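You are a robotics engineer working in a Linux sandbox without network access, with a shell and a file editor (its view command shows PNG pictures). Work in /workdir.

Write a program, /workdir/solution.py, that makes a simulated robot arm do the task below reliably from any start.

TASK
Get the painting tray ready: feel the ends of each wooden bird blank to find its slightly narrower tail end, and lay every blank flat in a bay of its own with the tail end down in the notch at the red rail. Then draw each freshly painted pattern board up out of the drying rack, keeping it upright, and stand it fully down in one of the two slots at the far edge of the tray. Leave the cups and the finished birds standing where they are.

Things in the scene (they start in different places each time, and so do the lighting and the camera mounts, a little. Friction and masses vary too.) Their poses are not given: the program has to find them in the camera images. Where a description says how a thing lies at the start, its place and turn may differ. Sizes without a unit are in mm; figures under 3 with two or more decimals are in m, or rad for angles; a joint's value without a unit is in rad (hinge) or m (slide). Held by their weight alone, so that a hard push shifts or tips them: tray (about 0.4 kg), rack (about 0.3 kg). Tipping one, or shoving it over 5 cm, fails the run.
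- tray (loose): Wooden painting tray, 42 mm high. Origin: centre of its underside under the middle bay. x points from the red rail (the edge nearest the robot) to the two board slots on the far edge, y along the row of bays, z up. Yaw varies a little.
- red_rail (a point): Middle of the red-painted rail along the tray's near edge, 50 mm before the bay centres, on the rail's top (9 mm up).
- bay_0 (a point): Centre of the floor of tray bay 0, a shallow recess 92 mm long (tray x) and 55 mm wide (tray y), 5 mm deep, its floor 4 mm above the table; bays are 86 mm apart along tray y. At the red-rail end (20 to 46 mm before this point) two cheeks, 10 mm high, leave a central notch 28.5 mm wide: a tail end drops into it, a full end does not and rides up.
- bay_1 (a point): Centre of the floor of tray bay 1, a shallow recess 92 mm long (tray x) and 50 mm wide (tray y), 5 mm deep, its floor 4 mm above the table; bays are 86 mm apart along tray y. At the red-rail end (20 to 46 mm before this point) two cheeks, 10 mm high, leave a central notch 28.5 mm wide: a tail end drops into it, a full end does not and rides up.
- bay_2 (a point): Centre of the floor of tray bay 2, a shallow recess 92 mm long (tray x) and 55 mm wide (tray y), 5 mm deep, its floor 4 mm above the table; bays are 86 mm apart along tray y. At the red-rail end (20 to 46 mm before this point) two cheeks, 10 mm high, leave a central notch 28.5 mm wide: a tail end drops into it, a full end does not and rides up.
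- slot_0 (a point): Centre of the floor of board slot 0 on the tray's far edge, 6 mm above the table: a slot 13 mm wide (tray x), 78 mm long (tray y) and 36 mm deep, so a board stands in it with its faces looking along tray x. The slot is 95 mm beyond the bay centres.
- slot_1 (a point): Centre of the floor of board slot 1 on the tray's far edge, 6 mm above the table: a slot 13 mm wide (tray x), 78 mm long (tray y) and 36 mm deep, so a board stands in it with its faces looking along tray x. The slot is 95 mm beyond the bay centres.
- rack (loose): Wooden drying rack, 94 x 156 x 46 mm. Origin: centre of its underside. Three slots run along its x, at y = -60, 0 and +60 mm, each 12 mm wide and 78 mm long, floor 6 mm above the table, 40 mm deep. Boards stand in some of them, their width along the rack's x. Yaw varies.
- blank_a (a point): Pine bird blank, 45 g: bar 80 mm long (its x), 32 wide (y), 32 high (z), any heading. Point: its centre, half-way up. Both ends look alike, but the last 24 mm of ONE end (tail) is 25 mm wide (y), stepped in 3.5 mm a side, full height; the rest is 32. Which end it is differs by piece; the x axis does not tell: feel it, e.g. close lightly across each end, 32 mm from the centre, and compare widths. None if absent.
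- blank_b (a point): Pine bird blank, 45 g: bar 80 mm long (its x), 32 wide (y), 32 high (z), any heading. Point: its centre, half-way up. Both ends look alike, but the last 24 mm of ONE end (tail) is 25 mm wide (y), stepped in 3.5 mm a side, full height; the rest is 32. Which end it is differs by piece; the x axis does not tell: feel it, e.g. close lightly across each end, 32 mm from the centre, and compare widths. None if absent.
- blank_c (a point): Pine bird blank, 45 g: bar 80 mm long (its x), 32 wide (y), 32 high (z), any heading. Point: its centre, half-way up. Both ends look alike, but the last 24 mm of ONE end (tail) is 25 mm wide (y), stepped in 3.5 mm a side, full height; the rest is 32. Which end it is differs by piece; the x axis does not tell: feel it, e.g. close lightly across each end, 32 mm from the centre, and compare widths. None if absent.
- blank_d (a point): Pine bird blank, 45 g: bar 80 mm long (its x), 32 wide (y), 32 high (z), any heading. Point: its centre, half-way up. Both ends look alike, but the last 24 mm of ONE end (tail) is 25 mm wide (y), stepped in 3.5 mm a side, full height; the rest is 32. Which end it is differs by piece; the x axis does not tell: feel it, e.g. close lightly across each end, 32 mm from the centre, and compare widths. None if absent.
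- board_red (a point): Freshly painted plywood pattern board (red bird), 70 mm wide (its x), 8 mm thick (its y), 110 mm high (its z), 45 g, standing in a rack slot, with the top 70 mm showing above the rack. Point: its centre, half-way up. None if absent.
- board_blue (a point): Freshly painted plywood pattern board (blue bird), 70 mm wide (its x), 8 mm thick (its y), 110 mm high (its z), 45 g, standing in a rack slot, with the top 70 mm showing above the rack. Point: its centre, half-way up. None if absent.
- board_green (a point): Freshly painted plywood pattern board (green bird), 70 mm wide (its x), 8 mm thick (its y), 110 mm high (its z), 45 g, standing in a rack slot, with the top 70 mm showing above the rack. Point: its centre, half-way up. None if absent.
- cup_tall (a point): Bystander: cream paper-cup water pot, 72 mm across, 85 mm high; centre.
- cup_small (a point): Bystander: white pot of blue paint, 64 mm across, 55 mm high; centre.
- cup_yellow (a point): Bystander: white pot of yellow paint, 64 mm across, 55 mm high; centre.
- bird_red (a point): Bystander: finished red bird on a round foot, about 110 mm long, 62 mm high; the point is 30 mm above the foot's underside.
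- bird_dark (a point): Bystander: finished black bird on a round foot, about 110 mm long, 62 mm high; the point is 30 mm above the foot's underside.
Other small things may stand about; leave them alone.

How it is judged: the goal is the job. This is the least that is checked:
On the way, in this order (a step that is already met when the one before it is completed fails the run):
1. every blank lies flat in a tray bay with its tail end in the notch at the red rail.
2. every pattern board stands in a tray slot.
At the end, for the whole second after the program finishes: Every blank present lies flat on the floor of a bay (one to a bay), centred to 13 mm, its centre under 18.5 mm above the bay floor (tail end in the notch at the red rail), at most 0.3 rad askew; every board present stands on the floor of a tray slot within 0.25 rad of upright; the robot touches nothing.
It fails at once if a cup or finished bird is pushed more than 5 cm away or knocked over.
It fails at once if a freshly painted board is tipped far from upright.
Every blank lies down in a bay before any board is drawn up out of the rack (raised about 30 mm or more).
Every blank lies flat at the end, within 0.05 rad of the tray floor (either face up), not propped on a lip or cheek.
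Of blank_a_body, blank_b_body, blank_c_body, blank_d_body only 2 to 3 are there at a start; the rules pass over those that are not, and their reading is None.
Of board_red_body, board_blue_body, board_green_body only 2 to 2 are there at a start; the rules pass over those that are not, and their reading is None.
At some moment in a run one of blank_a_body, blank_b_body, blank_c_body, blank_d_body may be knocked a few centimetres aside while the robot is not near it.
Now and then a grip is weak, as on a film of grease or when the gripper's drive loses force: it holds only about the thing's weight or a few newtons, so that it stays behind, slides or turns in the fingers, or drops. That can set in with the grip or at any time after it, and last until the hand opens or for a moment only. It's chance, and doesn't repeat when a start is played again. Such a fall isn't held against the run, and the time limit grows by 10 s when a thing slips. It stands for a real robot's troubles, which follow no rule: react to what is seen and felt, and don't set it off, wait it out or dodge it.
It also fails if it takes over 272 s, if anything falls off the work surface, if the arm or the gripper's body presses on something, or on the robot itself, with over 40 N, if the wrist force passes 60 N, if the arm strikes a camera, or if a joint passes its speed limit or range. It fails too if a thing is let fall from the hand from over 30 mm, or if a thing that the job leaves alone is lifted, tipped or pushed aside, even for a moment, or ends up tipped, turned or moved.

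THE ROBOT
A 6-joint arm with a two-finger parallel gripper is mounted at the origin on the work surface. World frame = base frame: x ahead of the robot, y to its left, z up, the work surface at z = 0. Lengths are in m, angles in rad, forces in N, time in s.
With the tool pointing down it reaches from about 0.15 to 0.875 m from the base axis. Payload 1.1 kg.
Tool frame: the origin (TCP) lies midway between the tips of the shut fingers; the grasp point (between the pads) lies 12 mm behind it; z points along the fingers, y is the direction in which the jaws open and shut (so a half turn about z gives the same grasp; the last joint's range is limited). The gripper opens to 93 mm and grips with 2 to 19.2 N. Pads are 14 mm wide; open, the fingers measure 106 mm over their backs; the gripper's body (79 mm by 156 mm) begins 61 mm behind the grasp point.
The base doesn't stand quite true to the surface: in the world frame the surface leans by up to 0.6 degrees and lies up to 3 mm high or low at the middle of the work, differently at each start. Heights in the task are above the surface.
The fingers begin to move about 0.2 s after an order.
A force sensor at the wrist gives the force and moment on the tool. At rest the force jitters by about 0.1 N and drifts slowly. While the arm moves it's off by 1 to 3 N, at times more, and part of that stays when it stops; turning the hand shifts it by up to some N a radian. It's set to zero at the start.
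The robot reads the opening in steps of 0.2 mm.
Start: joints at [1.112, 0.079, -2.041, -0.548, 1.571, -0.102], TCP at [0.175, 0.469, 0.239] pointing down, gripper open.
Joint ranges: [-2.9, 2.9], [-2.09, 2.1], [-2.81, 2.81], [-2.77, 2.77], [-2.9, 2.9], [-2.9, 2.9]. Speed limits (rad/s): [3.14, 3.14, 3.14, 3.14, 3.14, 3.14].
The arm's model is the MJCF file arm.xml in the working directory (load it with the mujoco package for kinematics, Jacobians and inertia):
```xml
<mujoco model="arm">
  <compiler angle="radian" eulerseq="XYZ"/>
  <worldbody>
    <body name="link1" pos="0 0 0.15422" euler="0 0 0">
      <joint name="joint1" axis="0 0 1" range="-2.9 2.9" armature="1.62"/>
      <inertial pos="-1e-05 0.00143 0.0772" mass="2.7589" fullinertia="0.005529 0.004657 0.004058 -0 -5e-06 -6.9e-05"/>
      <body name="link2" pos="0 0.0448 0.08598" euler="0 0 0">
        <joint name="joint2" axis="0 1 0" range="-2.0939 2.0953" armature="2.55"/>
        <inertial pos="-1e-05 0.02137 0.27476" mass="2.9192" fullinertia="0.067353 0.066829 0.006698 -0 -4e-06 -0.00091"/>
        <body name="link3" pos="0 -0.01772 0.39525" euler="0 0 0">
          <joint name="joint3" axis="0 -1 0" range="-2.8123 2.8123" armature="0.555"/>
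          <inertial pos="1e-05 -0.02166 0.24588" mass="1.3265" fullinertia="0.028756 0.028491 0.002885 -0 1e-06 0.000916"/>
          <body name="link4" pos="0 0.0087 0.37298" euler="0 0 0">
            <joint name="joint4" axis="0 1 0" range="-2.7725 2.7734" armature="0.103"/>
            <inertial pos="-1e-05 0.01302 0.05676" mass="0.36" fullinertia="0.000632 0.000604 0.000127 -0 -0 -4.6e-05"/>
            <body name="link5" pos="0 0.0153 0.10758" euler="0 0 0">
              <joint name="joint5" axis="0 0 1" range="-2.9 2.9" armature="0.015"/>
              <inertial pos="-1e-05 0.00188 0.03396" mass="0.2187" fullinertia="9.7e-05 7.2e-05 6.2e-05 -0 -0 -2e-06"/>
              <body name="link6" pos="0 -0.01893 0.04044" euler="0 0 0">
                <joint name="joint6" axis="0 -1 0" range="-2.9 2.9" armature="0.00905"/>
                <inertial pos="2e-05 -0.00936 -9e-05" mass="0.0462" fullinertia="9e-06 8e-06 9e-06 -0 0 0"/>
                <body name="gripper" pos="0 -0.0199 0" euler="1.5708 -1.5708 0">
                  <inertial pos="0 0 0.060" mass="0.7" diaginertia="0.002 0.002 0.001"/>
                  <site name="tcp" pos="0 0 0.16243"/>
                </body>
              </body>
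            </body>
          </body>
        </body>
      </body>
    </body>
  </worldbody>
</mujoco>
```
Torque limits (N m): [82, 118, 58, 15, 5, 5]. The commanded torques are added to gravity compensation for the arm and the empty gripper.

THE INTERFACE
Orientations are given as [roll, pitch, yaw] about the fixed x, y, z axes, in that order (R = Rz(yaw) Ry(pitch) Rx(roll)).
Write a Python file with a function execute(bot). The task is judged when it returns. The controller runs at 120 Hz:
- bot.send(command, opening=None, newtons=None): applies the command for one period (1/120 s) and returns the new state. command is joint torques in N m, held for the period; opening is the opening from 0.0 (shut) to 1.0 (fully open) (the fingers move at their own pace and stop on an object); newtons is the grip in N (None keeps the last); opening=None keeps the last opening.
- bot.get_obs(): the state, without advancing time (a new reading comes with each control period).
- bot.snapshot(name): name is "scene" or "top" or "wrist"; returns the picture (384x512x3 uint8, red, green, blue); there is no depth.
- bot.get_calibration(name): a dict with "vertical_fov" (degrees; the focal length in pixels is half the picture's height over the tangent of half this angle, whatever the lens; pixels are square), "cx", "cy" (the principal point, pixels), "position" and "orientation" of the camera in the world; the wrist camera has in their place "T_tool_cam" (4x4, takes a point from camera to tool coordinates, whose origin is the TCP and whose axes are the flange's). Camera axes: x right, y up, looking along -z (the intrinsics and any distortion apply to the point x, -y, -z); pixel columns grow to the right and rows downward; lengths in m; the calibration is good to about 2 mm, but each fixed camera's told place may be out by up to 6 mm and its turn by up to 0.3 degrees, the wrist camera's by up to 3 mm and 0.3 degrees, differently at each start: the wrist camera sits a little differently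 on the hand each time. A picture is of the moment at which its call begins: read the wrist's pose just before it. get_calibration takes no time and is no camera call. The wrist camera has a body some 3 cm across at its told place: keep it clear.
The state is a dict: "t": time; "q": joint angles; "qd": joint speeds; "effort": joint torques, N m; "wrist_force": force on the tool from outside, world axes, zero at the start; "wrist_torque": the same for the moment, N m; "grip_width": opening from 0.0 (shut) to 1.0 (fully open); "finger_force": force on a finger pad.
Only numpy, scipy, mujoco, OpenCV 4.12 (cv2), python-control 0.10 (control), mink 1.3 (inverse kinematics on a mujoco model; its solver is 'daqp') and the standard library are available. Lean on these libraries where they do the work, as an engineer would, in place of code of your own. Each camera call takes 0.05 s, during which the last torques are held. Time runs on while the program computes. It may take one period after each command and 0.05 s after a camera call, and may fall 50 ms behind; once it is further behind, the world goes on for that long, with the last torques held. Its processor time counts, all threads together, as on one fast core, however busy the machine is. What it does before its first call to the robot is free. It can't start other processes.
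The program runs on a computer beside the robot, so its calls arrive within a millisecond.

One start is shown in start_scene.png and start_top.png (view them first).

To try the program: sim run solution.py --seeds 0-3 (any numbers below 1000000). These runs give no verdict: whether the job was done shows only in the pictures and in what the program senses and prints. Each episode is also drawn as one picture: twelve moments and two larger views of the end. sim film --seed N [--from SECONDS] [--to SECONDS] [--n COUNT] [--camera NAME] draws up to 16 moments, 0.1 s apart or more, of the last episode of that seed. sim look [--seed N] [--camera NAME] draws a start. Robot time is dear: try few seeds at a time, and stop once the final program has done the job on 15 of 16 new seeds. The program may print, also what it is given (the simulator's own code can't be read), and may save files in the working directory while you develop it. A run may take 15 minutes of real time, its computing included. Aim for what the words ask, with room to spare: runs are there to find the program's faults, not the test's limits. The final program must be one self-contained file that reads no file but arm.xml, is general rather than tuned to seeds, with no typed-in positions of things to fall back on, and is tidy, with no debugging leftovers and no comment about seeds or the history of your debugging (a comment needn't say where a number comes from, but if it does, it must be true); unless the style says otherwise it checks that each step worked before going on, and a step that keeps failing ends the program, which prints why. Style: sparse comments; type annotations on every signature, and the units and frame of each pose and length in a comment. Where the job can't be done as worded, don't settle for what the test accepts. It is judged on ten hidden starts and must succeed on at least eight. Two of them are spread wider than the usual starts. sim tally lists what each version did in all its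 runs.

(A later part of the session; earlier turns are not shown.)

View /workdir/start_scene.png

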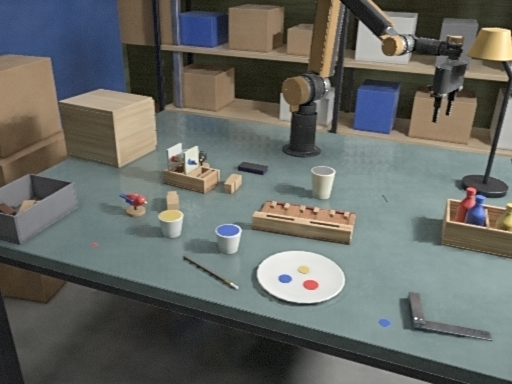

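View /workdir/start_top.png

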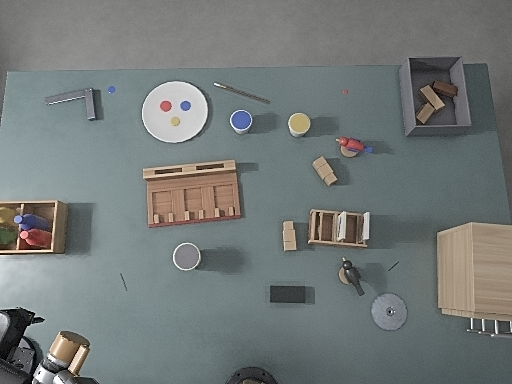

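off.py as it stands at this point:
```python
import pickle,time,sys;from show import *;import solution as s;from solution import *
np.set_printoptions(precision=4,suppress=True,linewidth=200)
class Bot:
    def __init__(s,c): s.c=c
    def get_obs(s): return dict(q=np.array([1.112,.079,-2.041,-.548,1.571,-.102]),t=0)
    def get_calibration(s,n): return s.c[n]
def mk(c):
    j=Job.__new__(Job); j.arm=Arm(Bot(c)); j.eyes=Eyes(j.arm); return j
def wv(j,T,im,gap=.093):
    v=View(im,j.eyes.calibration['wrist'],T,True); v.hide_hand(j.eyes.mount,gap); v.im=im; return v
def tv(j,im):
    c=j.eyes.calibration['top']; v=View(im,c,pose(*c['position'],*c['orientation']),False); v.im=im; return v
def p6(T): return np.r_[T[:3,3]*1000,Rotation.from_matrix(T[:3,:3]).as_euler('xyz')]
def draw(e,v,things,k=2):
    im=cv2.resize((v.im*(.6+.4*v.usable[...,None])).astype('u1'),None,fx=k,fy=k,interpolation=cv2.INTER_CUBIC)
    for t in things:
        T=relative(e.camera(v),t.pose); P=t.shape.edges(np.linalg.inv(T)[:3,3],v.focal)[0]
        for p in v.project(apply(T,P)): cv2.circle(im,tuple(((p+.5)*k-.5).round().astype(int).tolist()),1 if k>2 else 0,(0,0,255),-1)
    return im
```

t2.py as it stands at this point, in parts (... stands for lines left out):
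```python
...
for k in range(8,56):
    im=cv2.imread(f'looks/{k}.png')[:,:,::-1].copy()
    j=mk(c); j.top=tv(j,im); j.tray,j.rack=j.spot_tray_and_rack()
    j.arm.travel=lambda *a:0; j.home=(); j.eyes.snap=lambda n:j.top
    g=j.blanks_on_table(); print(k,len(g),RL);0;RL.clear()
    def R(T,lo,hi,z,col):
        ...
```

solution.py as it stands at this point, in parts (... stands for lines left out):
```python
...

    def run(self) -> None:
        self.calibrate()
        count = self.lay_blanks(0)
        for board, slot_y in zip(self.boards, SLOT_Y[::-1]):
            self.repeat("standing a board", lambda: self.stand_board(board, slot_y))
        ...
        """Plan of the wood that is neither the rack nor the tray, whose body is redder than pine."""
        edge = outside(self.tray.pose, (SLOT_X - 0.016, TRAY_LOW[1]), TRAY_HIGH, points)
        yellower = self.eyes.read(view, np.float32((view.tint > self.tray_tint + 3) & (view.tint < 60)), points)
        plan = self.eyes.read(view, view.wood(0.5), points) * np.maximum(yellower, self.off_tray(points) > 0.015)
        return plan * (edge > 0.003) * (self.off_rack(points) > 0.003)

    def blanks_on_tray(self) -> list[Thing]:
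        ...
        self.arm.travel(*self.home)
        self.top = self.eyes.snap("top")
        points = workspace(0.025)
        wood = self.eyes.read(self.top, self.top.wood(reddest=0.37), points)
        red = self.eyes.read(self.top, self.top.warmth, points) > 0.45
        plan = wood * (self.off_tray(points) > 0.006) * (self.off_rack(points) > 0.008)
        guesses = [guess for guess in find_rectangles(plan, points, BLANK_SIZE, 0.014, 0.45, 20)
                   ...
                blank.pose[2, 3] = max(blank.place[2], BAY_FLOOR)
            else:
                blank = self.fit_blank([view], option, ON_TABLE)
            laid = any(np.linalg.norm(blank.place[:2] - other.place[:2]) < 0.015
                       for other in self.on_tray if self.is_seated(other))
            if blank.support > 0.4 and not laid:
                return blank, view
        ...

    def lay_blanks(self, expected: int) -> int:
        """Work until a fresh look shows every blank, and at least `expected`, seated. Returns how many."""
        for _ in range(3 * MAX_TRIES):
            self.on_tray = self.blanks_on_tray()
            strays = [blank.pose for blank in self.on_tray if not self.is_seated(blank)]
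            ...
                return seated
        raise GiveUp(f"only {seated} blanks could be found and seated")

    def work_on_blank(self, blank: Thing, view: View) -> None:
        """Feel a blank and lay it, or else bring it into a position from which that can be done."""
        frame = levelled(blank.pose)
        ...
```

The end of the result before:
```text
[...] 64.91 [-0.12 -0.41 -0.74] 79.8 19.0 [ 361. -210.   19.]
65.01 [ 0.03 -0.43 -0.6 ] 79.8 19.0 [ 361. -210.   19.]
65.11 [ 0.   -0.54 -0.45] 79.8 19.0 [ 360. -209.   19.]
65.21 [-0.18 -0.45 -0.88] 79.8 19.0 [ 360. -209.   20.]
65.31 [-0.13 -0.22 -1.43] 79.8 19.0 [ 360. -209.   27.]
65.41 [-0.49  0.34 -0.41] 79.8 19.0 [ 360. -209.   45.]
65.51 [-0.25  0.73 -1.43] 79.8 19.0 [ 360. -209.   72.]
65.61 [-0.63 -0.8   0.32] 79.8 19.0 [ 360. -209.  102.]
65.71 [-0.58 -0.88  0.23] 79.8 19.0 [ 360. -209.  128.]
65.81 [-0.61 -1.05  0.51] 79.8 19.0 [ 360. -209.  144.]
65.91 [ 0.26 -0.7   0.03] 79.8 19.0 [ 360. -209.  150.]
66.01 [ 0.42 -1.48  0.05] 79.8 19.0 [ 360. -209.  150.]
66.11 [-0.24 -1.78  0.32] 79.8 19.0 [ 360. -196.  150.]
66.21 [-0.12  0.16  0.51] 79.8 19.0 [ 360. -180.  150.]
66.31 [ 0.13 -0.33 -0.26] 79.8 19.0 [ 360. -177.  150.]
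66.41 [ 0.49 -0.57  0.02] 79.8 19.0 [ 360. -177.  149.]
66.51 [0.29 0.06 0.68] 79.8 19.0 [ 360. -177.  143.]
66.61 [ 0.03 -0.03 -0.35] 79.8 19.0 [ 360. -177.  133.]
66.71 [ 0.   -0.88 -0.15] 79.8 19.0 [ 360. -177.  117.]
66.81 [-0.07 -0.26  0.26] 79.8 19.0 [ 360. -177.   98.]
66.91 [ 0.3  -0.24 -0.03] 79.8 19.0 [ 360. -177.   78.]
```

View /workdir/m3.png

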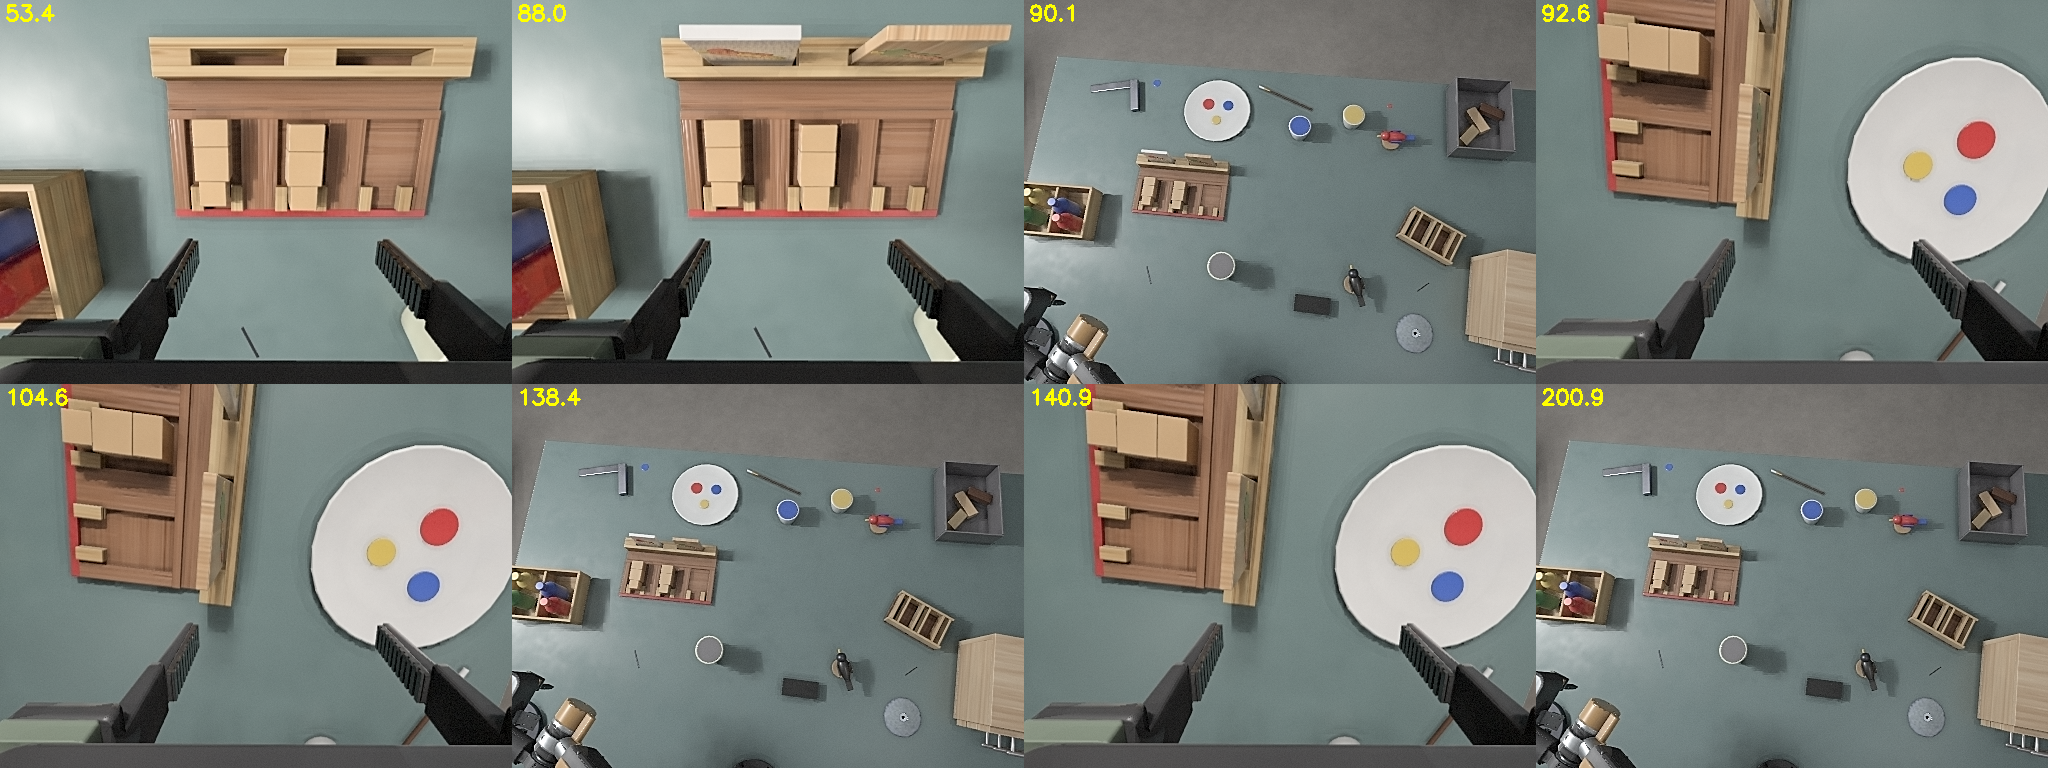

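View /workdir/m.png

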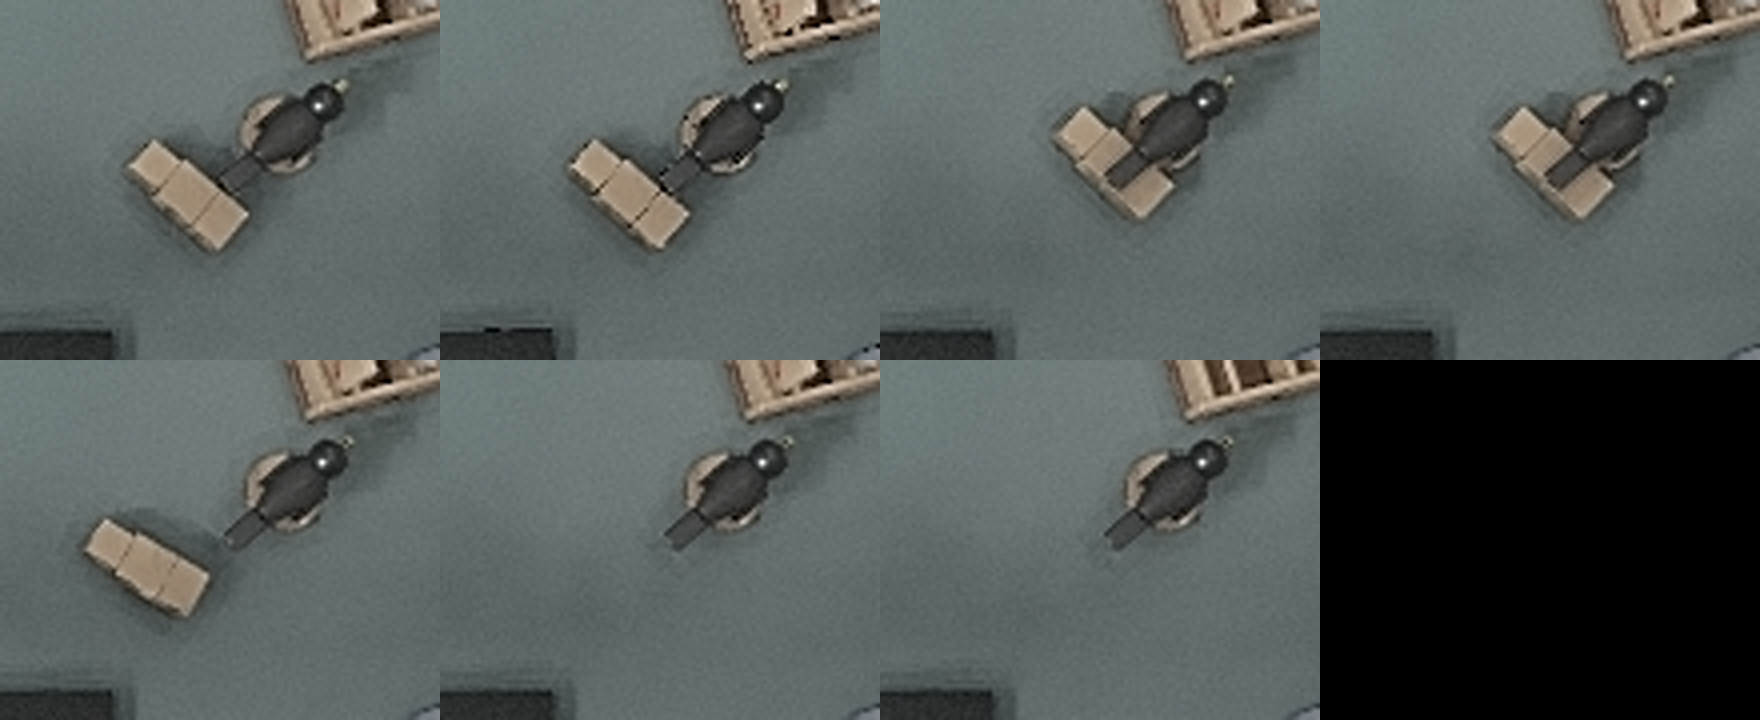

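```bash
cd /workdir; python - <<'E'
s=open('solution.py').read()
def rep(a,b):
    global s
    assert a in s,a
    s=s.replace(a,b)
def between(a,b,new):
    global s
    i=s.index(a); k=s.index(b,i); s=s[:i]+new+s[k:]
rep("""        wood = self.eyes.read(self.top, self.top.wood(reddest=0.37), points)
""","""        wood = self.eyes.read(self.top, self.top.wood(reddest=0.37) * self.clear_of_boards(self.top), points)
""")
rep("""self.eyes.read(view, view.wood(0.5), points) * np.maximum(yellower, self.off_tray(points) > 0.015)
""","""self.eyes.read(view, view.wood(0.5) * self.clear_of_boards(view), points)
        plan *= np.maximum(yellower, self.off_tray(points) > 0.015)
""")
rep("    def pine(",'''    def clear_of_boards(self, view: View) -> Array:
        """Picture mask that is 0 on the boards, as bare plywood looks like a blank."""
        mask, to_camera = np.ones_like(view.usable), np.linalg.inv(self.eyes.camera(view))
        for board in self.boards:
            outline = view.project(apply(to_camera @ board.pose, BOARD.points))
            cv2.fillConvexPoly(mask, cv2.convexHull(outline.astype(np.int32)), 0.0)
        return cv2.erode(mask, np.ones((5, 5)))

    def pine(''')
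rep("other.place[:2]) < 0.015\n                       for other in self.on_tray if","other.place[:2]) < 0.035\n                       for other in self.on_tray if")
between("        for _ in range(3 * MAX_TRIES):","    def work_on_blank",'''        looked_in_vain = False
        for _ in range(3 * MAX_TRIES):
            self.on_tray = self.blanks_on_tray()
            strays = [blank.pose for blank in self.on_tray if not self.is_seated(blank)]
            seated = len(self.on_tray) - len(strays)
            guesses = strays + self.blanks_on_table()
            target = next(filter(None, map(self.inspect, guesses)), None)
            if target is not None:
                if not self.touches_tray(target[0].pose):
                    expected = max(expected, seated + 1)
                try:
                    self.work_on_blank(*target)
                except Setback as setback:
                    self.report(f"laying a blank: {setback}")
            elif seated >= expected and (looked_in_vain or not guesses):
                return seated
            looked_in_vain = target is None
        raise GiveUp(f"only {seated} of {expected} blanks could be found and seated")

''')
rep("self.lay_blanks(0)","self.lay_blanks(FEWEST_BLANKS)")
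open('solution.py','w').write(s)
E
sed -i 's/j.arm.travel=lambda/j.boards=[];j.arm.travel=lambda/' t2.py
cat > t10.py <<'E'
from off import *
import re
for f in ['262915','297989','282424','283101','283403','289212','292297','275904','278297']:
    c,V,L=pickle.load(open(f'd/{f}.pkl','rb'));j=mk(c);j.felt_bays=set();j.open_spots=[];j.on_tray=[]
    j.eyes.mount=V[-1]['mount'];j.arm.table=V[-1]['table'];j.top=tv(j,V[0]['im']);j.tray,j.rack=j.spot_tray_and_rack()
    vs=[wv(j,v['T'],v['im']) for v in V[1:6]];j.fit_rack_roughly([(v,j.rack) for v in vs[:2]]);j.eyes.fit([(v,j.tray) for v in vs[2:]],(20,10,5,3))
    j.boards=j.find_boards(vs[:2]);j.arm.travel=lambda *a:0; j.home=(); j.eyes.snap=lambda n:j.top
    n0=len(j.blanks_on_table())
    j.boards=[Thing(BOARD,j.tray.pose@pose(SLOT_X,y,SLOT_FLOOR,yaw=np.pi/2)) for y in SLOT_Y]
    i=[k for k,v in enumerate(V) if not v['w']][-1];j.top=tv(j,V[i]['im'])
    q=[wv(j,u['T'],u['im']) for u in V[i-2:i]];j.eyes.look_down=lambda *a,**k:q.pop(0)
    print(f,n0,j.blanks_on_table(),[(round(float(b.support),2),int(j.is_seated(b))) for b in j.blanks_on_tray()])
E
python t10.py; awk 'length>120{print FILENAME": "FNR}' solution.py; sed -n '/^class Job/,$p' solution.py
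```

```text
262915 2 [] [(0.65, 1), (0.6, 1)]
297989 3 [] [(0.66, 1), (0.62, 1), (0.61, 1)]
282424 3 [] [(0.66, 1), (0.6, 1), (0.56, 1)]
283101 2 [] [(0.62, 1), (0.58, 1)]
283403 3 [] [(0.64, 1), (0.64, 1), (0.57, 1)]
289212 3 [] [(0.63, 1), (0.61, 1), (0.56, 1)]
292297 3 [] [(0.59, 1), (0.59, 1), (0.59, 1)]
275904 2 [] [(0.64, 1), (0.61, 1)]
278297 2 [] [(0.6, 1), (0.6, 1)]
class Job:
    def __init__(self, bot: Any) -> None:
        self.arm = Arm(bot)
        self.eyes = Eyes(self.arm)
        self.home = self.arm.place.copy(), self.arm.yaw  # out of the top camera's way
        self.top = self.eyes.snap("top")
        self.tray, self.rack = self.spot_tray_and_rack()
        self.boards: list[Thing] = []
        self.on_tray: list[Thing] = []  # blanks, as last seen
        self.felt_bays: set[float] = set()  # tray y of the bays whose floor a blank was felt to reach
        self.open_spots: list[Array] = []  # where blanks have been put down in the open
        self.tray_tint = 0.0  # degrees

    def run(self) -> None:
        self.calibrate()
        count = self.lay_blanks(FEWEST_BLANKS)
        for board, slot_y in zip(self.boards, SLOT_Y[::-1]):
            self.repeat("standing a board", lambda: self.stand_board(board, slot_y))
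        self.lay_blanks(count)
        print(f"Done: {count} blanks laid, {len(self.boards)} boards stood.")

    def report(self, text: str) -> None:
        print(f"{self.arm.state['t']:.0f} s: {text}")

    def repeat(self, name: str, step: Callable[[], None]) -> None:
        for _ in range(MAX_TRIES):
            try:
                return step()
            except Setback as setback:
                self.report(f"{name}: {setback}")
        raise GiveUp(f"{name} failed {MAX_TRIES} times")

    # ------------------------------------------------------------ finding things

    def off_tray(self, points: Array) -> Array:
        return outside(self.tray.pose, TRAY_LOW, TRAY_HIGH, points)

    def off_rack(self, points: Array) -> Array:
        return outside(self.rack.pose, -RACK_HALF, RACK_HALF, points)

    def in_work_area(self, points: Array, radius: float) -> Array:
        """Whether points lie within `radius` (m) of the spot midway between tray and rack."""
        return np.linalg.norm(points[..., :2] - (self.tray.place + self.rack.place)[:2] / 2, axis=-1) < radius

    def spot_tray_and_rack(self) -> tuple[Thing, Thing]:
        points = workspace(0.02)
        plan = self.eyes.read(self.top, self.top.wood(reddest=2.0), points)
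        trays = find_rectangles(plan, points, np.subtract(TRAY_HIGH, TRAY_LOW), 0.025, 0.5, 1)
        if not trays:
            raise GiveUp("no tray in sight")
        tray = trays[0] @ pose(x=-(TRAY_LOW[0] + TRAY_HIGH[0]) / 2)
        points = workspace(0.04)
        plan = self.eyes.read(self.top, np.maximum(self.top.wood(0.8), 0.6 * self.top.clutter()), points)
        plan *= outside(tray, TRAY_LOW, TRAY_HIGH, points) > 0.015
        racks = [rack for rack in find_rectangles(plan, points, 2 * RACK_HALF, 0.025, 0.45, 5)
                 if np.hypot(*rack[:2, 3]) < 0.85]
        if not racks:
            raise GiveUp("no rack in sight")
        rack = max(racks, key=self.rack_likeness)
        return Thing(TRAY, tray), Thing(RACK, rack)

    def rack_likeness(self, rack: Array) -> float:
        """High for wood that stands free on every side, unlike a corner of some bigger box."""
        wood, taken = self.top.wood(0.8), np.maximum(self.top.clutter(), 1 - self.top.usable)
        xs, ys = (np.linspace(-half, half, 20) for half in RACK_HALF)
        beyond = np.linspace(0.025, 0.07, 10)
        sides = [lattice(sign * (RACK_HALF[0] + beyond), ys, 0.04) for sign in (-1, 1)]
        sides += [lattice(xs, sign * (RACK_HALF[1] + beyond), 0.04) for sign in (-1, 1)]
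        hemmed = max(self.eyes.read(self.top, taken, apply(rack, side)).mean() for side in sides)
        return self.eyes.read(self.top, wood, apply(rack, lattice(xs, ys, 0.04))).mean() - 0.6 * hemmed

    def calibrate(self) -> None:
        """Fit tray, rack, table and camera mount together from several sides, then find the boards."""
        pairs = []
        tray_middle = apply(self.tray.pose, [0.028, 0.0, 0.0])
        for thing, target, turns in ((self.rack, self.rack.place, (0.0, -1.57)),
                                     (self.tray, tray_middle, (-1.57, 0.0, 1.57))):
            yaw = self.arm.easier(target, heading(thing.pose))
            for turn in turns:
                z = SURVEY_Z if turn == 0.0 or thing is self.rack else TRAVEL_Z
                turn = turn if self.arm.can_face(target, yaw + turn) else -turn
                pairs.append((self.eyes.look_down(target, yaw + turn, z, ahead=0.04), thing))
        self.fit_rack_roughly(pairs[:2])
        self.eyes.fit(pairs[2:], (20, 12, 6))
        self.eyes.fit(pairs, (5, 3, 2), calibrate=True)
        for name, thing in (("tray", self.tray), ("rack", self.rack)):
            if thing.support < 0.35:
                raise GiveUp(f"the {name} does not look as expected from close by")
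        self.touch_tray()
        self.boards = self.find_boards([view for view, _ in pairs[:2]])

    def find_boards(self, views: Sequence[View]) -> list[Thing]:
        """The boards in the two slots over which every view shows a pale edge, nearest the tray first."""
        def paleness(board: Thing) -> float:
            edge = apply(board.pose, lattice(np.linspace(-0.03, 0.03, 20), (-0.002, 0.002), BOARD_HEIGHT))
            return sum(self.eyes.read(view, np.float32((view.warmth > 0.06) & (view.light > 1.0)), edge).mean()
                       for view in views)

        options = [Thing(BOARD, self.rack.pose @ pose(0.0, y, SLOT_FLOOR)) for y in RACK_SLOT_Y]
        return sorted(sorted(options, key=paleness)[1:], key=lambda board: self.off_tray(board.place))

    def fit_rack_roughly(self, pairs: Sequence[tuple[View, Thing]]) -> None:
        """The rack's slats repeat, so fit it from several starts along their row and keep the best."""
        trials = [Thing(RACK, self.rack.pose @ pose(y=y)) for y in (0.0, -0.01, 0.01, -0.02, 0.02)]
        for trial in trials:
            self.eyes.fit([(view, trial) for view, _ in pairs], (12, 6, 3))
        self.rack.pose = max(trials, key=lambda trial: trial.support).pose

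    def touch_tray(self) -> None:
        """Pictures give only the camera's height over the table; a touch gives the finger tips'."""
        spot = apply(self.tray.pose, [SLOT_X, 0.0, SLOT_TOP])
        self.arm.travel([*spot[:2], TRAVEL_Z], self.arm.easier(spot, self.arm.yaw), gap=0.0)
        self.arm.move_z(SLOT_TOP + 0.012, limit=BUMP_FORCE)
        if not self.arm.touch_down(SLOT_TOP - 0.012, speed=0.01):
            raise GiveUp("the tray is not where it was seen")
        error = self.arm.tool()[2, 3] - SLOT_TOP
        self.arm.table = self.arm.table @ pose(z=error)
        self.arm.place = self.arm.place - [0.0, 0.0, error]
        self.eyes.mount = pose(z=-error) @ self.eyes.mount

    def fit_board(self, view: View, slot_y: float) -> Thing:
        """The top edge of the board in a rack slot; it may lean, so try a few starts."""
        trials = [Thing(BOARD, self.rack.pose @ pose(0.0, slot_y + lean, SLOT_FLOOR),
                        (0.004, 0.004, 0.0, 0.0, 0.0, 0.03)) for lean in (0.0, -0.006, 0.006)]
        for trial in trials:
            self.eyes.fit([(view, trial)], (7, 3, 2))
        return max(trials, key=lambda trial: trial.support)

    def fit_blank(self, views: Sequence[View], guess: Array, slack: Sequence[float]) -> Thing:
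        """Fit a blank near the pose `guess`: either way round, flat or on its side."""
        trials = [Thing(shape, guess @ pose(yaw=turn), slack)
                  for shape in (BLANK, BLANK_ON_SIDE) for turn in (0.0, np.pi)]
        for trial in trials:
            self.eyes.fit([(view, trial) for view in views])
        # In a bay the cheeks make a tail look wider, so a seated pose is given the benefit of the doubt.
        return max(trials, key=lambda trial: trial.support + 0.03 * (trial.shape is BLANK)
                   + 0.1 * self.looks_seated(trial))

    def clear_of_boards(self, view: View) -> Array:
        """Picture mask that is 0 on the boards, as bare plywood looks like a blank."""
        mask, to_camera = np.ones_like(view.usable), np.linalg.inv(self.eyes.camera(view))
        for board in self.boards:
            outline = view.project(apply(to_camera @ board.pose, BOARD.points))
            cv2.fillConvexPoly(mask, cv2.convexHull(outline.astype(np.int32)), 0.0)
        return cv2.erode(mask, np.ones((5, 5)))

    def pine(self, view: View, points: Array) -> Array:
        """Plan of the wood that is neither the rack nor the tray, whose body is redder than pine."""
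        edge = outside(self.tray.pose, (SLOT_X - 0.016, TRAY_LOW[1]), TRAY_HIGH, points)
        yellower = self.eyes.read(view, np.float32((view.tint > self.tray_tint + 3) & (view.tint < 60)), points)
        plan = self.eyes.read(view, view.wood(0.5) * self.clear_of_boards(view), points)
        plan *= np.maximum(yellower, self.off_tray(points) > 0.015)
        return plan * (edge > 0.003) * (self.off_rack(points) > 0.003)

    def blanks_on_tray(self) -> list[Thing]:
        """Look at the tray from two places, update its pose and return the blanks on or against it."""
        views = [self.eyes.look_down(apply(self.tray.pose, [0.0, y, 0.0]), heading(self.tray.pose),
                                     TRAVEL_Z + 0.01, ahead=0.05) for y in (-0.04, 0.04)]
        self.eyes.fit([(view, self.tray) for view in views], (10, 5, 3, 2))
        strip = apply(self.tray.pose, lattice(np.linspace(0.05, 0.075, 9), np.linspace(-0.12, 0.12, 40), 0.009))
        self.tray_tint = float(np.median(self.eyes.read(views[0], views[0].tint, strip)))
        points = around(self.tray.place, 0.2, 0.002, BAY_FLOOR + BLANK_WIDTH)
        plan = np.minimum(*(self.pine(view, points) for view in views))
        seats = [self.tray.pose @ pose(SEAT_X, y) for y in BAY_Y]
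        guesses = [seat for seat in seats if filled(plan, points, seat) > 0.5]
        guesses += [guess for guess in find_rectangles(plan, points, BLANK_SIZE, 0.012, 0.35, 5)
                    if self.off_tray(guess[:3, 3]) < 0.02]
        fits = [self.fit_blank(views, pose(z=BAY_FLOOR) @ guess, LOOSE) for guess in guesses]
        blanks: list[Thing] = []
        for fit in sorted(fits, key=lambda fit: (self.is_seated(fit), fit.support), reverse=True):
            apart = all(np.linalg.norm(fit.place[:2] - other.place[:2]) > 0.025 for other in blanks)
            if apart and fit.support > 0.35:
                blanks.append(fit)
        return blanks

    def blanks_on_table(self) -> list[Array]:
        """Rough poses from the top camera, nearest the tray first."""
        self.arm.travel(*self.home)
        self.top = self.eyes.snap("top")
        points = workspace(0.025)
        wood = self.eyes.read(self.top, self.top.wood(reddest=0.37) * self.clear_of_boards(self.top), points)
        red = self.eyes.read(self.top, self.top.warmth, points) > 0.45
        plan = wood * (self.off_tray(points) > 0.006) * (self.off_rack(points) > 0.008)
        guesses = [guess for guess in find_rectangles(plan, points, BLANK_SIZE, 0.014, 0.45, 20)
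                   if self.in_work_area(guess[:3, 3], 0.4) and np.hypot(*guess[:2, 3]) < 0.82
                   and filled(wood, points, guess) > 0.72 and filled(red, points, guess) < 0.15]
        return sorted(guesses, key=lambda guess: self.off_tray(guess[:3, 3]))

    def touches_tray(self, blank_pose: Array) -> bool:
        return bool(self.off_tray(apply(blank_pose, BLANK.points)).min() == 0)

    def inspect(self, guess: Array) -> tuple[Thing, View] | None:
        """Fit the unseated blank nearest a rough pose from straight above, if there is one."""
        place = guess[:3, 3]
        view = self.eyes.look_down(place, self.arm.easier(place, heading(guess)), TRAVEL_Z)
        points = around(place, 0.11, 0.0015, BLANK_WIDTH)
        options = find_rectangles(self.pine(view, points), points, BLANK_SIZE, 0.012, 0.4, 3)
        for option in sorted(options, key=lambda option: np.linalg.norm(option[:2, 3] - place[:2])):
            if self.touches_tray(option):
                blank = self.fit_blank([view], pose(z=BAY_FLOOR) @ option, LOOSE)
                blank.pose[2, 3] = max(blank.place[2], BAY_FLOOR)
            else:
                blank = self.fit_blank([view], option, ON_TABLE)
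            laid = any(np.linalg.norm(blank.place[:2] - other.place[:2]) < 0.035
                       for other in self.on_tray if self.is_seated(other))
            if blank.support > 0.4 and not laid:
                return blank, view
        return None

    def is_seated(self, blank: Thing) -> bool:
        """Whether a blank looks seated, or is still where one was felt to reach a bay's floor."""
        local = relative(self.tray.pose, blank.pose)
        return self.looks_seated(blank) or (abs(np.sin(heading(local))) < 0.06 and any(
            np.hypot(local[0, 3] - SEAT_X, local[1, 3] - y) < 0.003 for y in self.felt_bays))

    def looks_seated(self, blank: Thing) -> bool:
        """Whether a blank's pose puts it on a bay's floor with its tail in the notch."""
        local = relative(self.tray.pose, blank.pose)
        tail_y = apply(local, [-FEEL_X, 0.0, 0.0])[1]
        return (blank.shape is BLANK and abs(heading(local)) < 0.2
                and min(abs(tail_y - y) for y in BAY_Y) < 0.0035
                and -0.006 < local[0, 3] < 0.0065 and local[2, 3] < BAY_FLOOR + 0.0024)

    # ------------------------------------------------------------ gripping

    def reach_for(self, grasp: Array, gap: float, pitch: float = 0.0) -> None:
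        """Lower the open fingers astride `grasp`, a level pose at the height of a blank's underside."""
        self.arm.travel([*grasp[:2, 3], TRAVEL_Z], heading(grasp), gap, pitch)
        z = grasp[2, 3] + BLANK_GRIP_Z
        self.arm.hold(0.2)
        if not (self.arm.move_z(z + 0.025, speed=0.25, limit=BUMP_FORCE)
                and self.arm.move_z(z, speed=0.06, limit=TOUCH_FORCE + 1)):
            raise Setback("something is in the way of the hand")

    def grip(self, width: float) -> None:
        """Close lightly, so that the thing can line up with the pads, then squeeze."""
        self.arm.jaws(0.0, FEEL_FORCE)
        if abs(self.arm.jaws(0.0) - width) > 0.0045:
            self.release(width)
            raise Setback("the fingers did not close on it squarely")

    def release(self, width: float) -> None:
        self.arm.jaws(min(max(width, self.arm.gap()) + 0.013, JAW_TRAVEL))

    def lost(self, width: float) -> bool:
        return self.arm.gap() < width - 0.005

    def lift(self, z: float, width: float) -> None:
        """Raise the held thing to TCP height z; if the grip fails, take it straight back down."""
        start = self.arm.place[2]
        if self.arm.move_z(z, speed=0.3, limit=BUMP_FORCE,
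< truncated lines 261-275 >
...or` is the TCP height expected when it is fully down. True if it was felt to land.
        """
        for shift in (None, *shifts):
            if self.lost(width):
                break
            if shift is not None:
                self.arm.move([*apply(target, [*shift, 0.0])[:2], self.arm.place[2] + 0.005], speed=0.08)
            landed = self.arm.touch_down(floor + 0.006, speed=0.04) if self.arm.place[2] > floor + 0.02 else False
            landed = landed or self.arm.touch_down(floor - 0.003)
            if self.arm.place[2] < enough:
                return landed and not self.lost(width)
        return False

    # ------------------------------------------------------------ blanks

    def lay_blanks(self, expected: int) -> int:
        """Work until a fresh look shows every blank, and at least `expected`, seated. Returns how many."""
        looked_in_vain = False
        for _ in range(3 * MAX_TRIES):
            self.on_tray = self.blanks_on_tray()
            strays = [blank.pose for blank in self.on_tray if not self.is_seated(blank)]
            seated = len(self.on_tray) - len(strays)
            guesses = strays + self.blanks_on_table()
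            target = next(filter(None, map(self.inspect, guesses)), None)
            if target is not None:
                if not self.touches_tray(target[0].pose):
                    expected = max(expected, seated + 1)
                try:
                    self.work_on_blank(*target)
                except Setback as setback:
                    self.report(f"laying a blank: {setback}")
            elif seated >= expected and (looked_in_vain or not guesses):
                return seated
            looked_in_vain = target is None
        raise GiveUp(f"only {seated} of {expected} blanks could be found and seated")

    def work_on_blank(self, blank: Thing, view: View) -> None:
        """Feel a blank and lay it, or else bring it into a position from which that can be done."""
        frame = levelled(blank.pose)
        stations = [frame @ pose(x=x) for x in (-FEEL_X, 0.0, FEEL_X)]
        crowding = max(self.crowding(view, blank, station, BLANK_GAP) for station in stations)
        cramped = crowding > 0.1 or self.back_off(view, blank).any()
        if cramped or self.touches_tray(frame) or not self.arm.can_face(blank.place, heading(frame)):
            return self.move_into_open(blank, view)
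        self.reach_for(stations[0], BLANK_GAP)
        widths = [self.feel(station) for station in (stations[0], stations[2])]
        self.report(f"a blank's ends feel {1000 * widths[0]:.1f} and {1000 * widths[1]:.1f} mm wide")
        if blank.shape is BLANK_ON_SIDE and abs(min(widths) - BLANK_WIDTH) < 0.003:
            return self.roll_over(blank, view)
        if abs(min(widths) - TAIL_WIDTH) > 0.003 or abs(max(widths) - BLANK_WIDTH) > 0.003:
            raise Setback("the ends do not feel like a tail and a head")
        if widths[0] > widths[1]:
            frame = frame @ pose(yaw=np.pi)
            if not self.arm.can_face(blank.place, heading(frame)):
                return self.move_into_open(blank, view)
            self.reach_for(frame, BLANK_GAP)
        self.slide_to(frame)
        self.grip(BLANK_WIDTH)
        self.seat_blank()

    def obstacles(self, view: View, blank: Thing) -> Array:
        """Picture mask of what may be in the way. On a spot chosen for being bare, white is glare."""
        return view.obstacles() * ~(self.in_open(blank) & (view.light > 1.1) & (view.warmth < 0.14))

    def crowding(self, view: View, blank: Thing, grasp: Array, gap: float) -> float:
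        """0 if a grasp is free, to 1 as the fingers' room fills, to 2 as the hand comes to hit a board."""
        clearance = min(outside(grasp, -HAND_HALF, HAND_HALF, apply(board.pose, BOARD.points)).min()
                        for board in self.boards)
        if clearance < 0.005:
            return 2.0 - 100 * clearance
        others = [other for other in self.on_tray if np.linalg.norm(other.place[:2] - blank.place[:2]) > 0.015]
        obstacles, shares = self.obstacles(view, blank), []
        for side in (-1, 1):
            ys = side * (gap / 2 + np.linspace(0.001, 0.009, 5))
            points = apply(grasp, lattice(np.linspace(-0.009, 0.009, 7), ys, BLANK_WIDTH))
            taken = self.eyes.read(view, obstacles, points) > 0.5
            taken &= outside(self.tray.pose, TRAY_LOW, (SLOT_X - 0.02, TRAY_HIGH[1]), points) > 0.005
            for other in others:
                taken |= outside(other.pose, -BLANK_SIZE / 2, BLANK_SIZE / 2, points) < 0.002
            shares.append(taken.mean())
        return max(shares)

    def back_off(self, view: View, blank: Thing) -> Array:
        """Level shift (m) that takes a blank on the table clear of anything right beside or over it."""
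        points, half = around(blank.place, 0.1, 0.002, BLANK_WIDTH), BLANK_SIZE / 2
        distance = outside(blank.pose, -half, half, points)
        beside = (self.eyes.read(view, self.obstacles(view, blank), points) > 0.5) & (distance > 0.006)
        near = apply(np.linalg.inv(blank.pose), points[beside & (distance < 0.012)])[:, :2]
        if len(near) < 8 or self.touches_tray(blank.pose):
            return np.zeros(3)
        away = -blank.pose[:3, :2] @ (near - np.clip(near, -half, half)).mean(axis=0)
        away /= max(np.linalg.norm(away), 0.005)
        core = outside(blank.pose, 0.006 - half, half - 0.006, points) == 0
        foreign = points[beside | (core & (self.eyes.read(view, view.wood(), points) < 0.1))]
        return min((step * away for step in np.arange(0.01, 0.056, 0.005)), key=lambda shift: max(
            2, (outside(blank.pose, -half, half, foreign - shift) < 0.01).sum()))

    def slide_to(self, grasp: Array) -> None:
        if not self.arm.move([*grasp[:2, 3], self.arm.place[2]], speed=0.15, limit=BUMP_FORCE):
            raise Setback("something is in the way of the fingers")

    def feel(self, station: Array) -> float:
        """Width (m) of the blank at a station."""
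        self.slide_to(station)
        width = self.arm.jaws(0.0, FEEL_FORCE)
        self.arm.jaws(BLANK_GAP, FEEL_FORCE)
        return width

    def carry(self, end: Array, width: float) -> None:
        """Carry a blank to above the level pose `end`, low if only the tray and blanks are on the way."""
        start, points = self.arm.place, workspace(0.03)
        way = end[:2, 3] - start[:2]
        route, stretch = pose(*start, yaw=np.arctan2(way[1], way[0])), (np.linalg.norm(way), 0.0)
        corridor = outside(route, (0.0, 0.0), stretch, points) < 0.08
        woody = cv2.dilate(self.top.wood(), np.ones((5, 5))) > 0.5
        standing = np.maximum(self.top.clutter() * ~woody, self.top.light < 0.5)
        tall = self.eyes.read(self.top, standing, points)[corridor] > 0.5
        points = points[corridor]
        low = ((tall & (self.off_tray(points) > 0.01)).sum() < 8 and self.off_rack(points).min() > 0
               and all(outside(route, (0.0, 0.0), stretch, board.place) > 0.1 for board in self.boards))
        z = LOW_CARRY_Z if low else TRAVEL_Z
        self.lift(z, width)
        self.arm.move([*end[:2, 3], z], heading(end), speed=0.45)
        if self.lost(width):
            raise Setback("it slipped out of the fingers")

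    def free_bay(self) -> float:
        """Tray y of the empty bay furthest from the hand, so that later blanks cross no laid one."""
        taken = [relative(self.tray.pose, blank.pose)[1, 3] for blank in self.on_tray]
        hand_y = relative(self.tray.pose, self.arm.tool())[1, 3]
        empty = [y for y in BAY_Y if all(abs(y - other) > 0.045 for other in taken)]
        if not empty:
            self.release(BLANK_WIDTH)
            raise Setback("no bay is free")
        return max(empty, key=lambda y: abs(y - hand_y))

    def seat_blank(self) -> None:
        """Lay the held blank in a bay, shifting it a little if it meets a cheek or lip."""
        bay_y, z = self.free_bay(), BAY_FLOOR + BLANK_GRIP_Z
        seat = self.tray.pose @ pose(SEAT_X, bay_y, BAY_FLOOR)
        self.felt_bays.discard(bay_y)
        self.carry(seat, BLANK_WIDTH)
        self.arm.move_z(z + 0.016, speed=0.2, limit=BUMP_FORCE, until=lambda: self.lost(BLANK_WIDTH))
        if self.lower_into(seat, BLANK_SHIFTS, z, z + 0.0025, BLANK_WIDTH):
            self.felt_bays.add(bay_y)
        self.release(BLANK_WIDTH)

    def in_open(self, blank: Thing) -> bool:
        return any(np.linalg.norm(spot[:2] - blank.place[:2]) < 0.015 for spot in self.open_spots)

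    def open_spot(self, blank: Thing) -> Array:
        """The nearest place with enough bare table round it to work on the blank, or the next best."""
        radius = WORK_ROOM if blank.shape is BLANK else ROLL_ROOM
        points = workspace(0.02)
        taken = self.eyes.read(self.top, self.top.clutter(), points) > 0.5
        taken &= outside(blank.pose, -BLANK_SIZE / 2, BLANK_SIZE / 2, points) > 0.018
        taken = cv2.morphologyEx(np.uint8(taken), cv2.MORPH_OPEN, np.ones((2, 2)))
        taken |= self.eyes.read(self.top, self.top.light, points) < 0.55
        room = cv2.distanceTransform(1 - taken, cv2.DIST_L2, 5) * (points[1, 0, 0] - points[0, 0, 0])
        room = np.minimum.reduce([room, self.off_rack(points) - 0.04, self.off_tray(points)])
        cost = np.linalg.norm(points[..., :2] - blank.place[:2], axis=-1) - 10 * np.minimum(room, radius)
        reach = np.hypot(points[..., 0], points[..., 1])
        cost[(reach < 0.3) | (reach > 0.72) | ~self.in_work_area(points, 0.3)] = np.inf
        return points[np.unravel_index(cost.argmin(), cost.shape)]

    def move_into_open(self, blank: Thing, view: View) -> None:
        """Put a hemmed-in or awkwardly turned blank down in the open, side-on to the robot."""
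        frame = levelled(blank.pose)
        tail_width = TAIL_WIDTH if blank.shape is BLANK else BLANK_WIDTH
        # Each option: grasp pose, jaw opening, width between the pads, and a cost for being off centre.
        options = [(frame @ pose(x=x), BLANK_GAP, BLANK_WIDTH, abs(x)) for x in (0.0, 0.014, -0.012, FEEL_X)]
        options += [(frame @ pose(x=-FEEL_X), BLANK_GAP, tail_width, FEEL_X),
                    (frame @ pose(yaw=np.pi / 2), JAW_TRAVEL, BLANK_LENGTH, 0.02)]
        grasp, gap, width, _ = min(options, key=lambda o: self.crowding(view, blank, o[0], o[1]) + o[3])
        if self.crowding(view, blank, grasp, gap) >= 2.0:
            raise Setback("a board leaves no room for the hand")
        self.report("moving a blank into the open")
        grasp = pose(*grasp[:3, 3], yaw=self.arm.easier(grasp[:3, 3], heading(grasp)))
        spot, away = self.open_spot(blank), self.back_off(view, blank)
        ends = [pose(*spot[:2], yaw=self.arm.bearing(spot) + turn) @ relative(frame, grasp)
                for turn in (np.pi / 2, -np.pi / 2)]
        end = min(ends, key=lambda option: abs(self.arm.twist(option[:3, 3], heading(option))))
        self.reach_for(grasp, gap)
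        self.grip(width)
        if away.any():  # a cup's wall or a bird's tail may overhang it
            self.arm.move(self.arm.place + away + [0.0, 0.0, 0.001], speed=0.05, limit=BUMP_FORCE)
        self.carry(end, width)
        self.set_down(width)
        self.open_spots.append(spot)

    def set_down(self, width: float) -> None:
        self.arm.move_z(BLANK_GRIP_Z + 0.015, speed=0.2, limit=BUMP_FORCE, until=lambda: self.lost(width))
        if self.lost(width):
            raise Setback("it slipped out of the fingers")
        self.arm.touch_down(BLANK_GRIP_Z - 0.008)
        self.release(width)

    def roll_over(self, blank: Thing, view: View) -> None:
        """Hold a blank that lies on its side by its ends and tip it past its edge onto a flat face."""
        if not self.in_open(blank) and np.linalg.norm(self.open_spot(blank)[:2] - blank.place[:2]) > 0.02:
            return self.move_into_open(blank, view)
        self.report("rolling a blank off its side")
        grasp = pose(*blank.place[:2], yaw=self.arm.easier(blank.place, heading(blank.pose) + np.pi / 2))
        self.reach_for(grasp @ pose(z=-0.004), JAW_TRAVEL, -ROLL_PITCH)
        self.grip(BLANK_LENGTH)
        self.lift(0.04, BLANK_LENGTH)
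        self.arm.move(self.arm.place, pitch=ROLL_PITCH)
        self.set_down(BLANK_LENGTH)

    # ------------------------------------------------------------ boards

    def stand_board(self, board: Thing, slot_y: float) -> None:
        turn, width = self.grip_board(board)
        slot = self.tray.pose @ pose(SLOT_X, slot_y, SLOT_FLOOR, yaw=np.pi / 2)
        yaw = self.arm.easier(slot[:3, 3], heading(slot) + turn)
        self.lift(BOARD_CARRY_Z, width)
        self.arm.move([*slot[:2, 3], BOARD_CARRY_Z], yaw, speed=0.6)
        floor, rim = SLOT_FLOOR + BOARD_GRIP_Z, SLOT_TOP + BOARD_GRIP_Z
        self.arm.move_z(rim + 0.02, speed=0.25, limit=BUMP_FORCE, until=lambda: self.lost(width))
        self.lower_into(slot, BOARD_SHIFTS, floor, rim - 0.004, width)
        if self.arm.place[2] > rim - 0.004 and not self.lost(width):
            raise GiveUp("a board will not go into its slot")
        self.release(width + 0.01)
        seen = Thing(BOARD, slot, (0.002, 0.008, 0.0, 0.0, 0.0, 0.04))
        self.eyes.fit([(self.eyes.look_down(slot[:3, 3], yaw, TRAVEL_Z + 0.01), seen)], (14, 7, 3, 2))
        if seen.support < 0.4:
            raise Setback("the board is not seen standing in its slot")
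        board.pose = seen.pose

    def grip_board(self, board: Thing) -> tuple[float, float]:
        """Look at a racked board afresh and grip its faces, or its edges if the hand has no room.

        Returns the hand's heading from the board's (rad) and the width between the pads (m).
        """
        slot_y = min(RACK_SLOT_Y, key=lambda y: abs(y - relative(self.rack.pose, board.pose)[1, 3]))
        view = self.eyes.look_down(board.place, self.arm.easier(board.place, heading(self.rack.pose)), SURVEY_Z)
        self.eyes.fit([(view, self.rack)], (7, 4, 2))
        seen = self.fit_board(view, slot_y)
        if seen.support < 0.4:
            raise Setback("the board is not seen in the rack")
        x, y = relative(self.rack.pose, seen.pose)[:2, 3]
        place = apply(self.rack.pose, [x, np.clip(y, slot_y - 0.001, slot_y + 0.001), TRAVEL_Z])
        for turn, width, gap in ((0.0, BOARD_THICKNESS, BOARD_GAP + 2 * abs(y - slot_y)),
                                 (np.pi / 2, BOARD_WIDTH, JAW_TRAVEL)):
            self.arm.travel(place, self.arm.easier(place, heading(self.rack.pose) + turn), gap)
            self.arm.hold(0.2)
            if self.arm.move_z(SLOT_FLOOR + BOARD_GRIP_Z, speed=0.08, limit=TOUCH_FORCE + 1):
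                self.grip(width)
                return turn, width
        raise Setback("something is in the way of the hand")


def execute(bot: Any) -> None:
    try:
        Job(bot).run()
    except (GiveUp, Setback) as reason:
        print(f"Stopped: {reason}")
```

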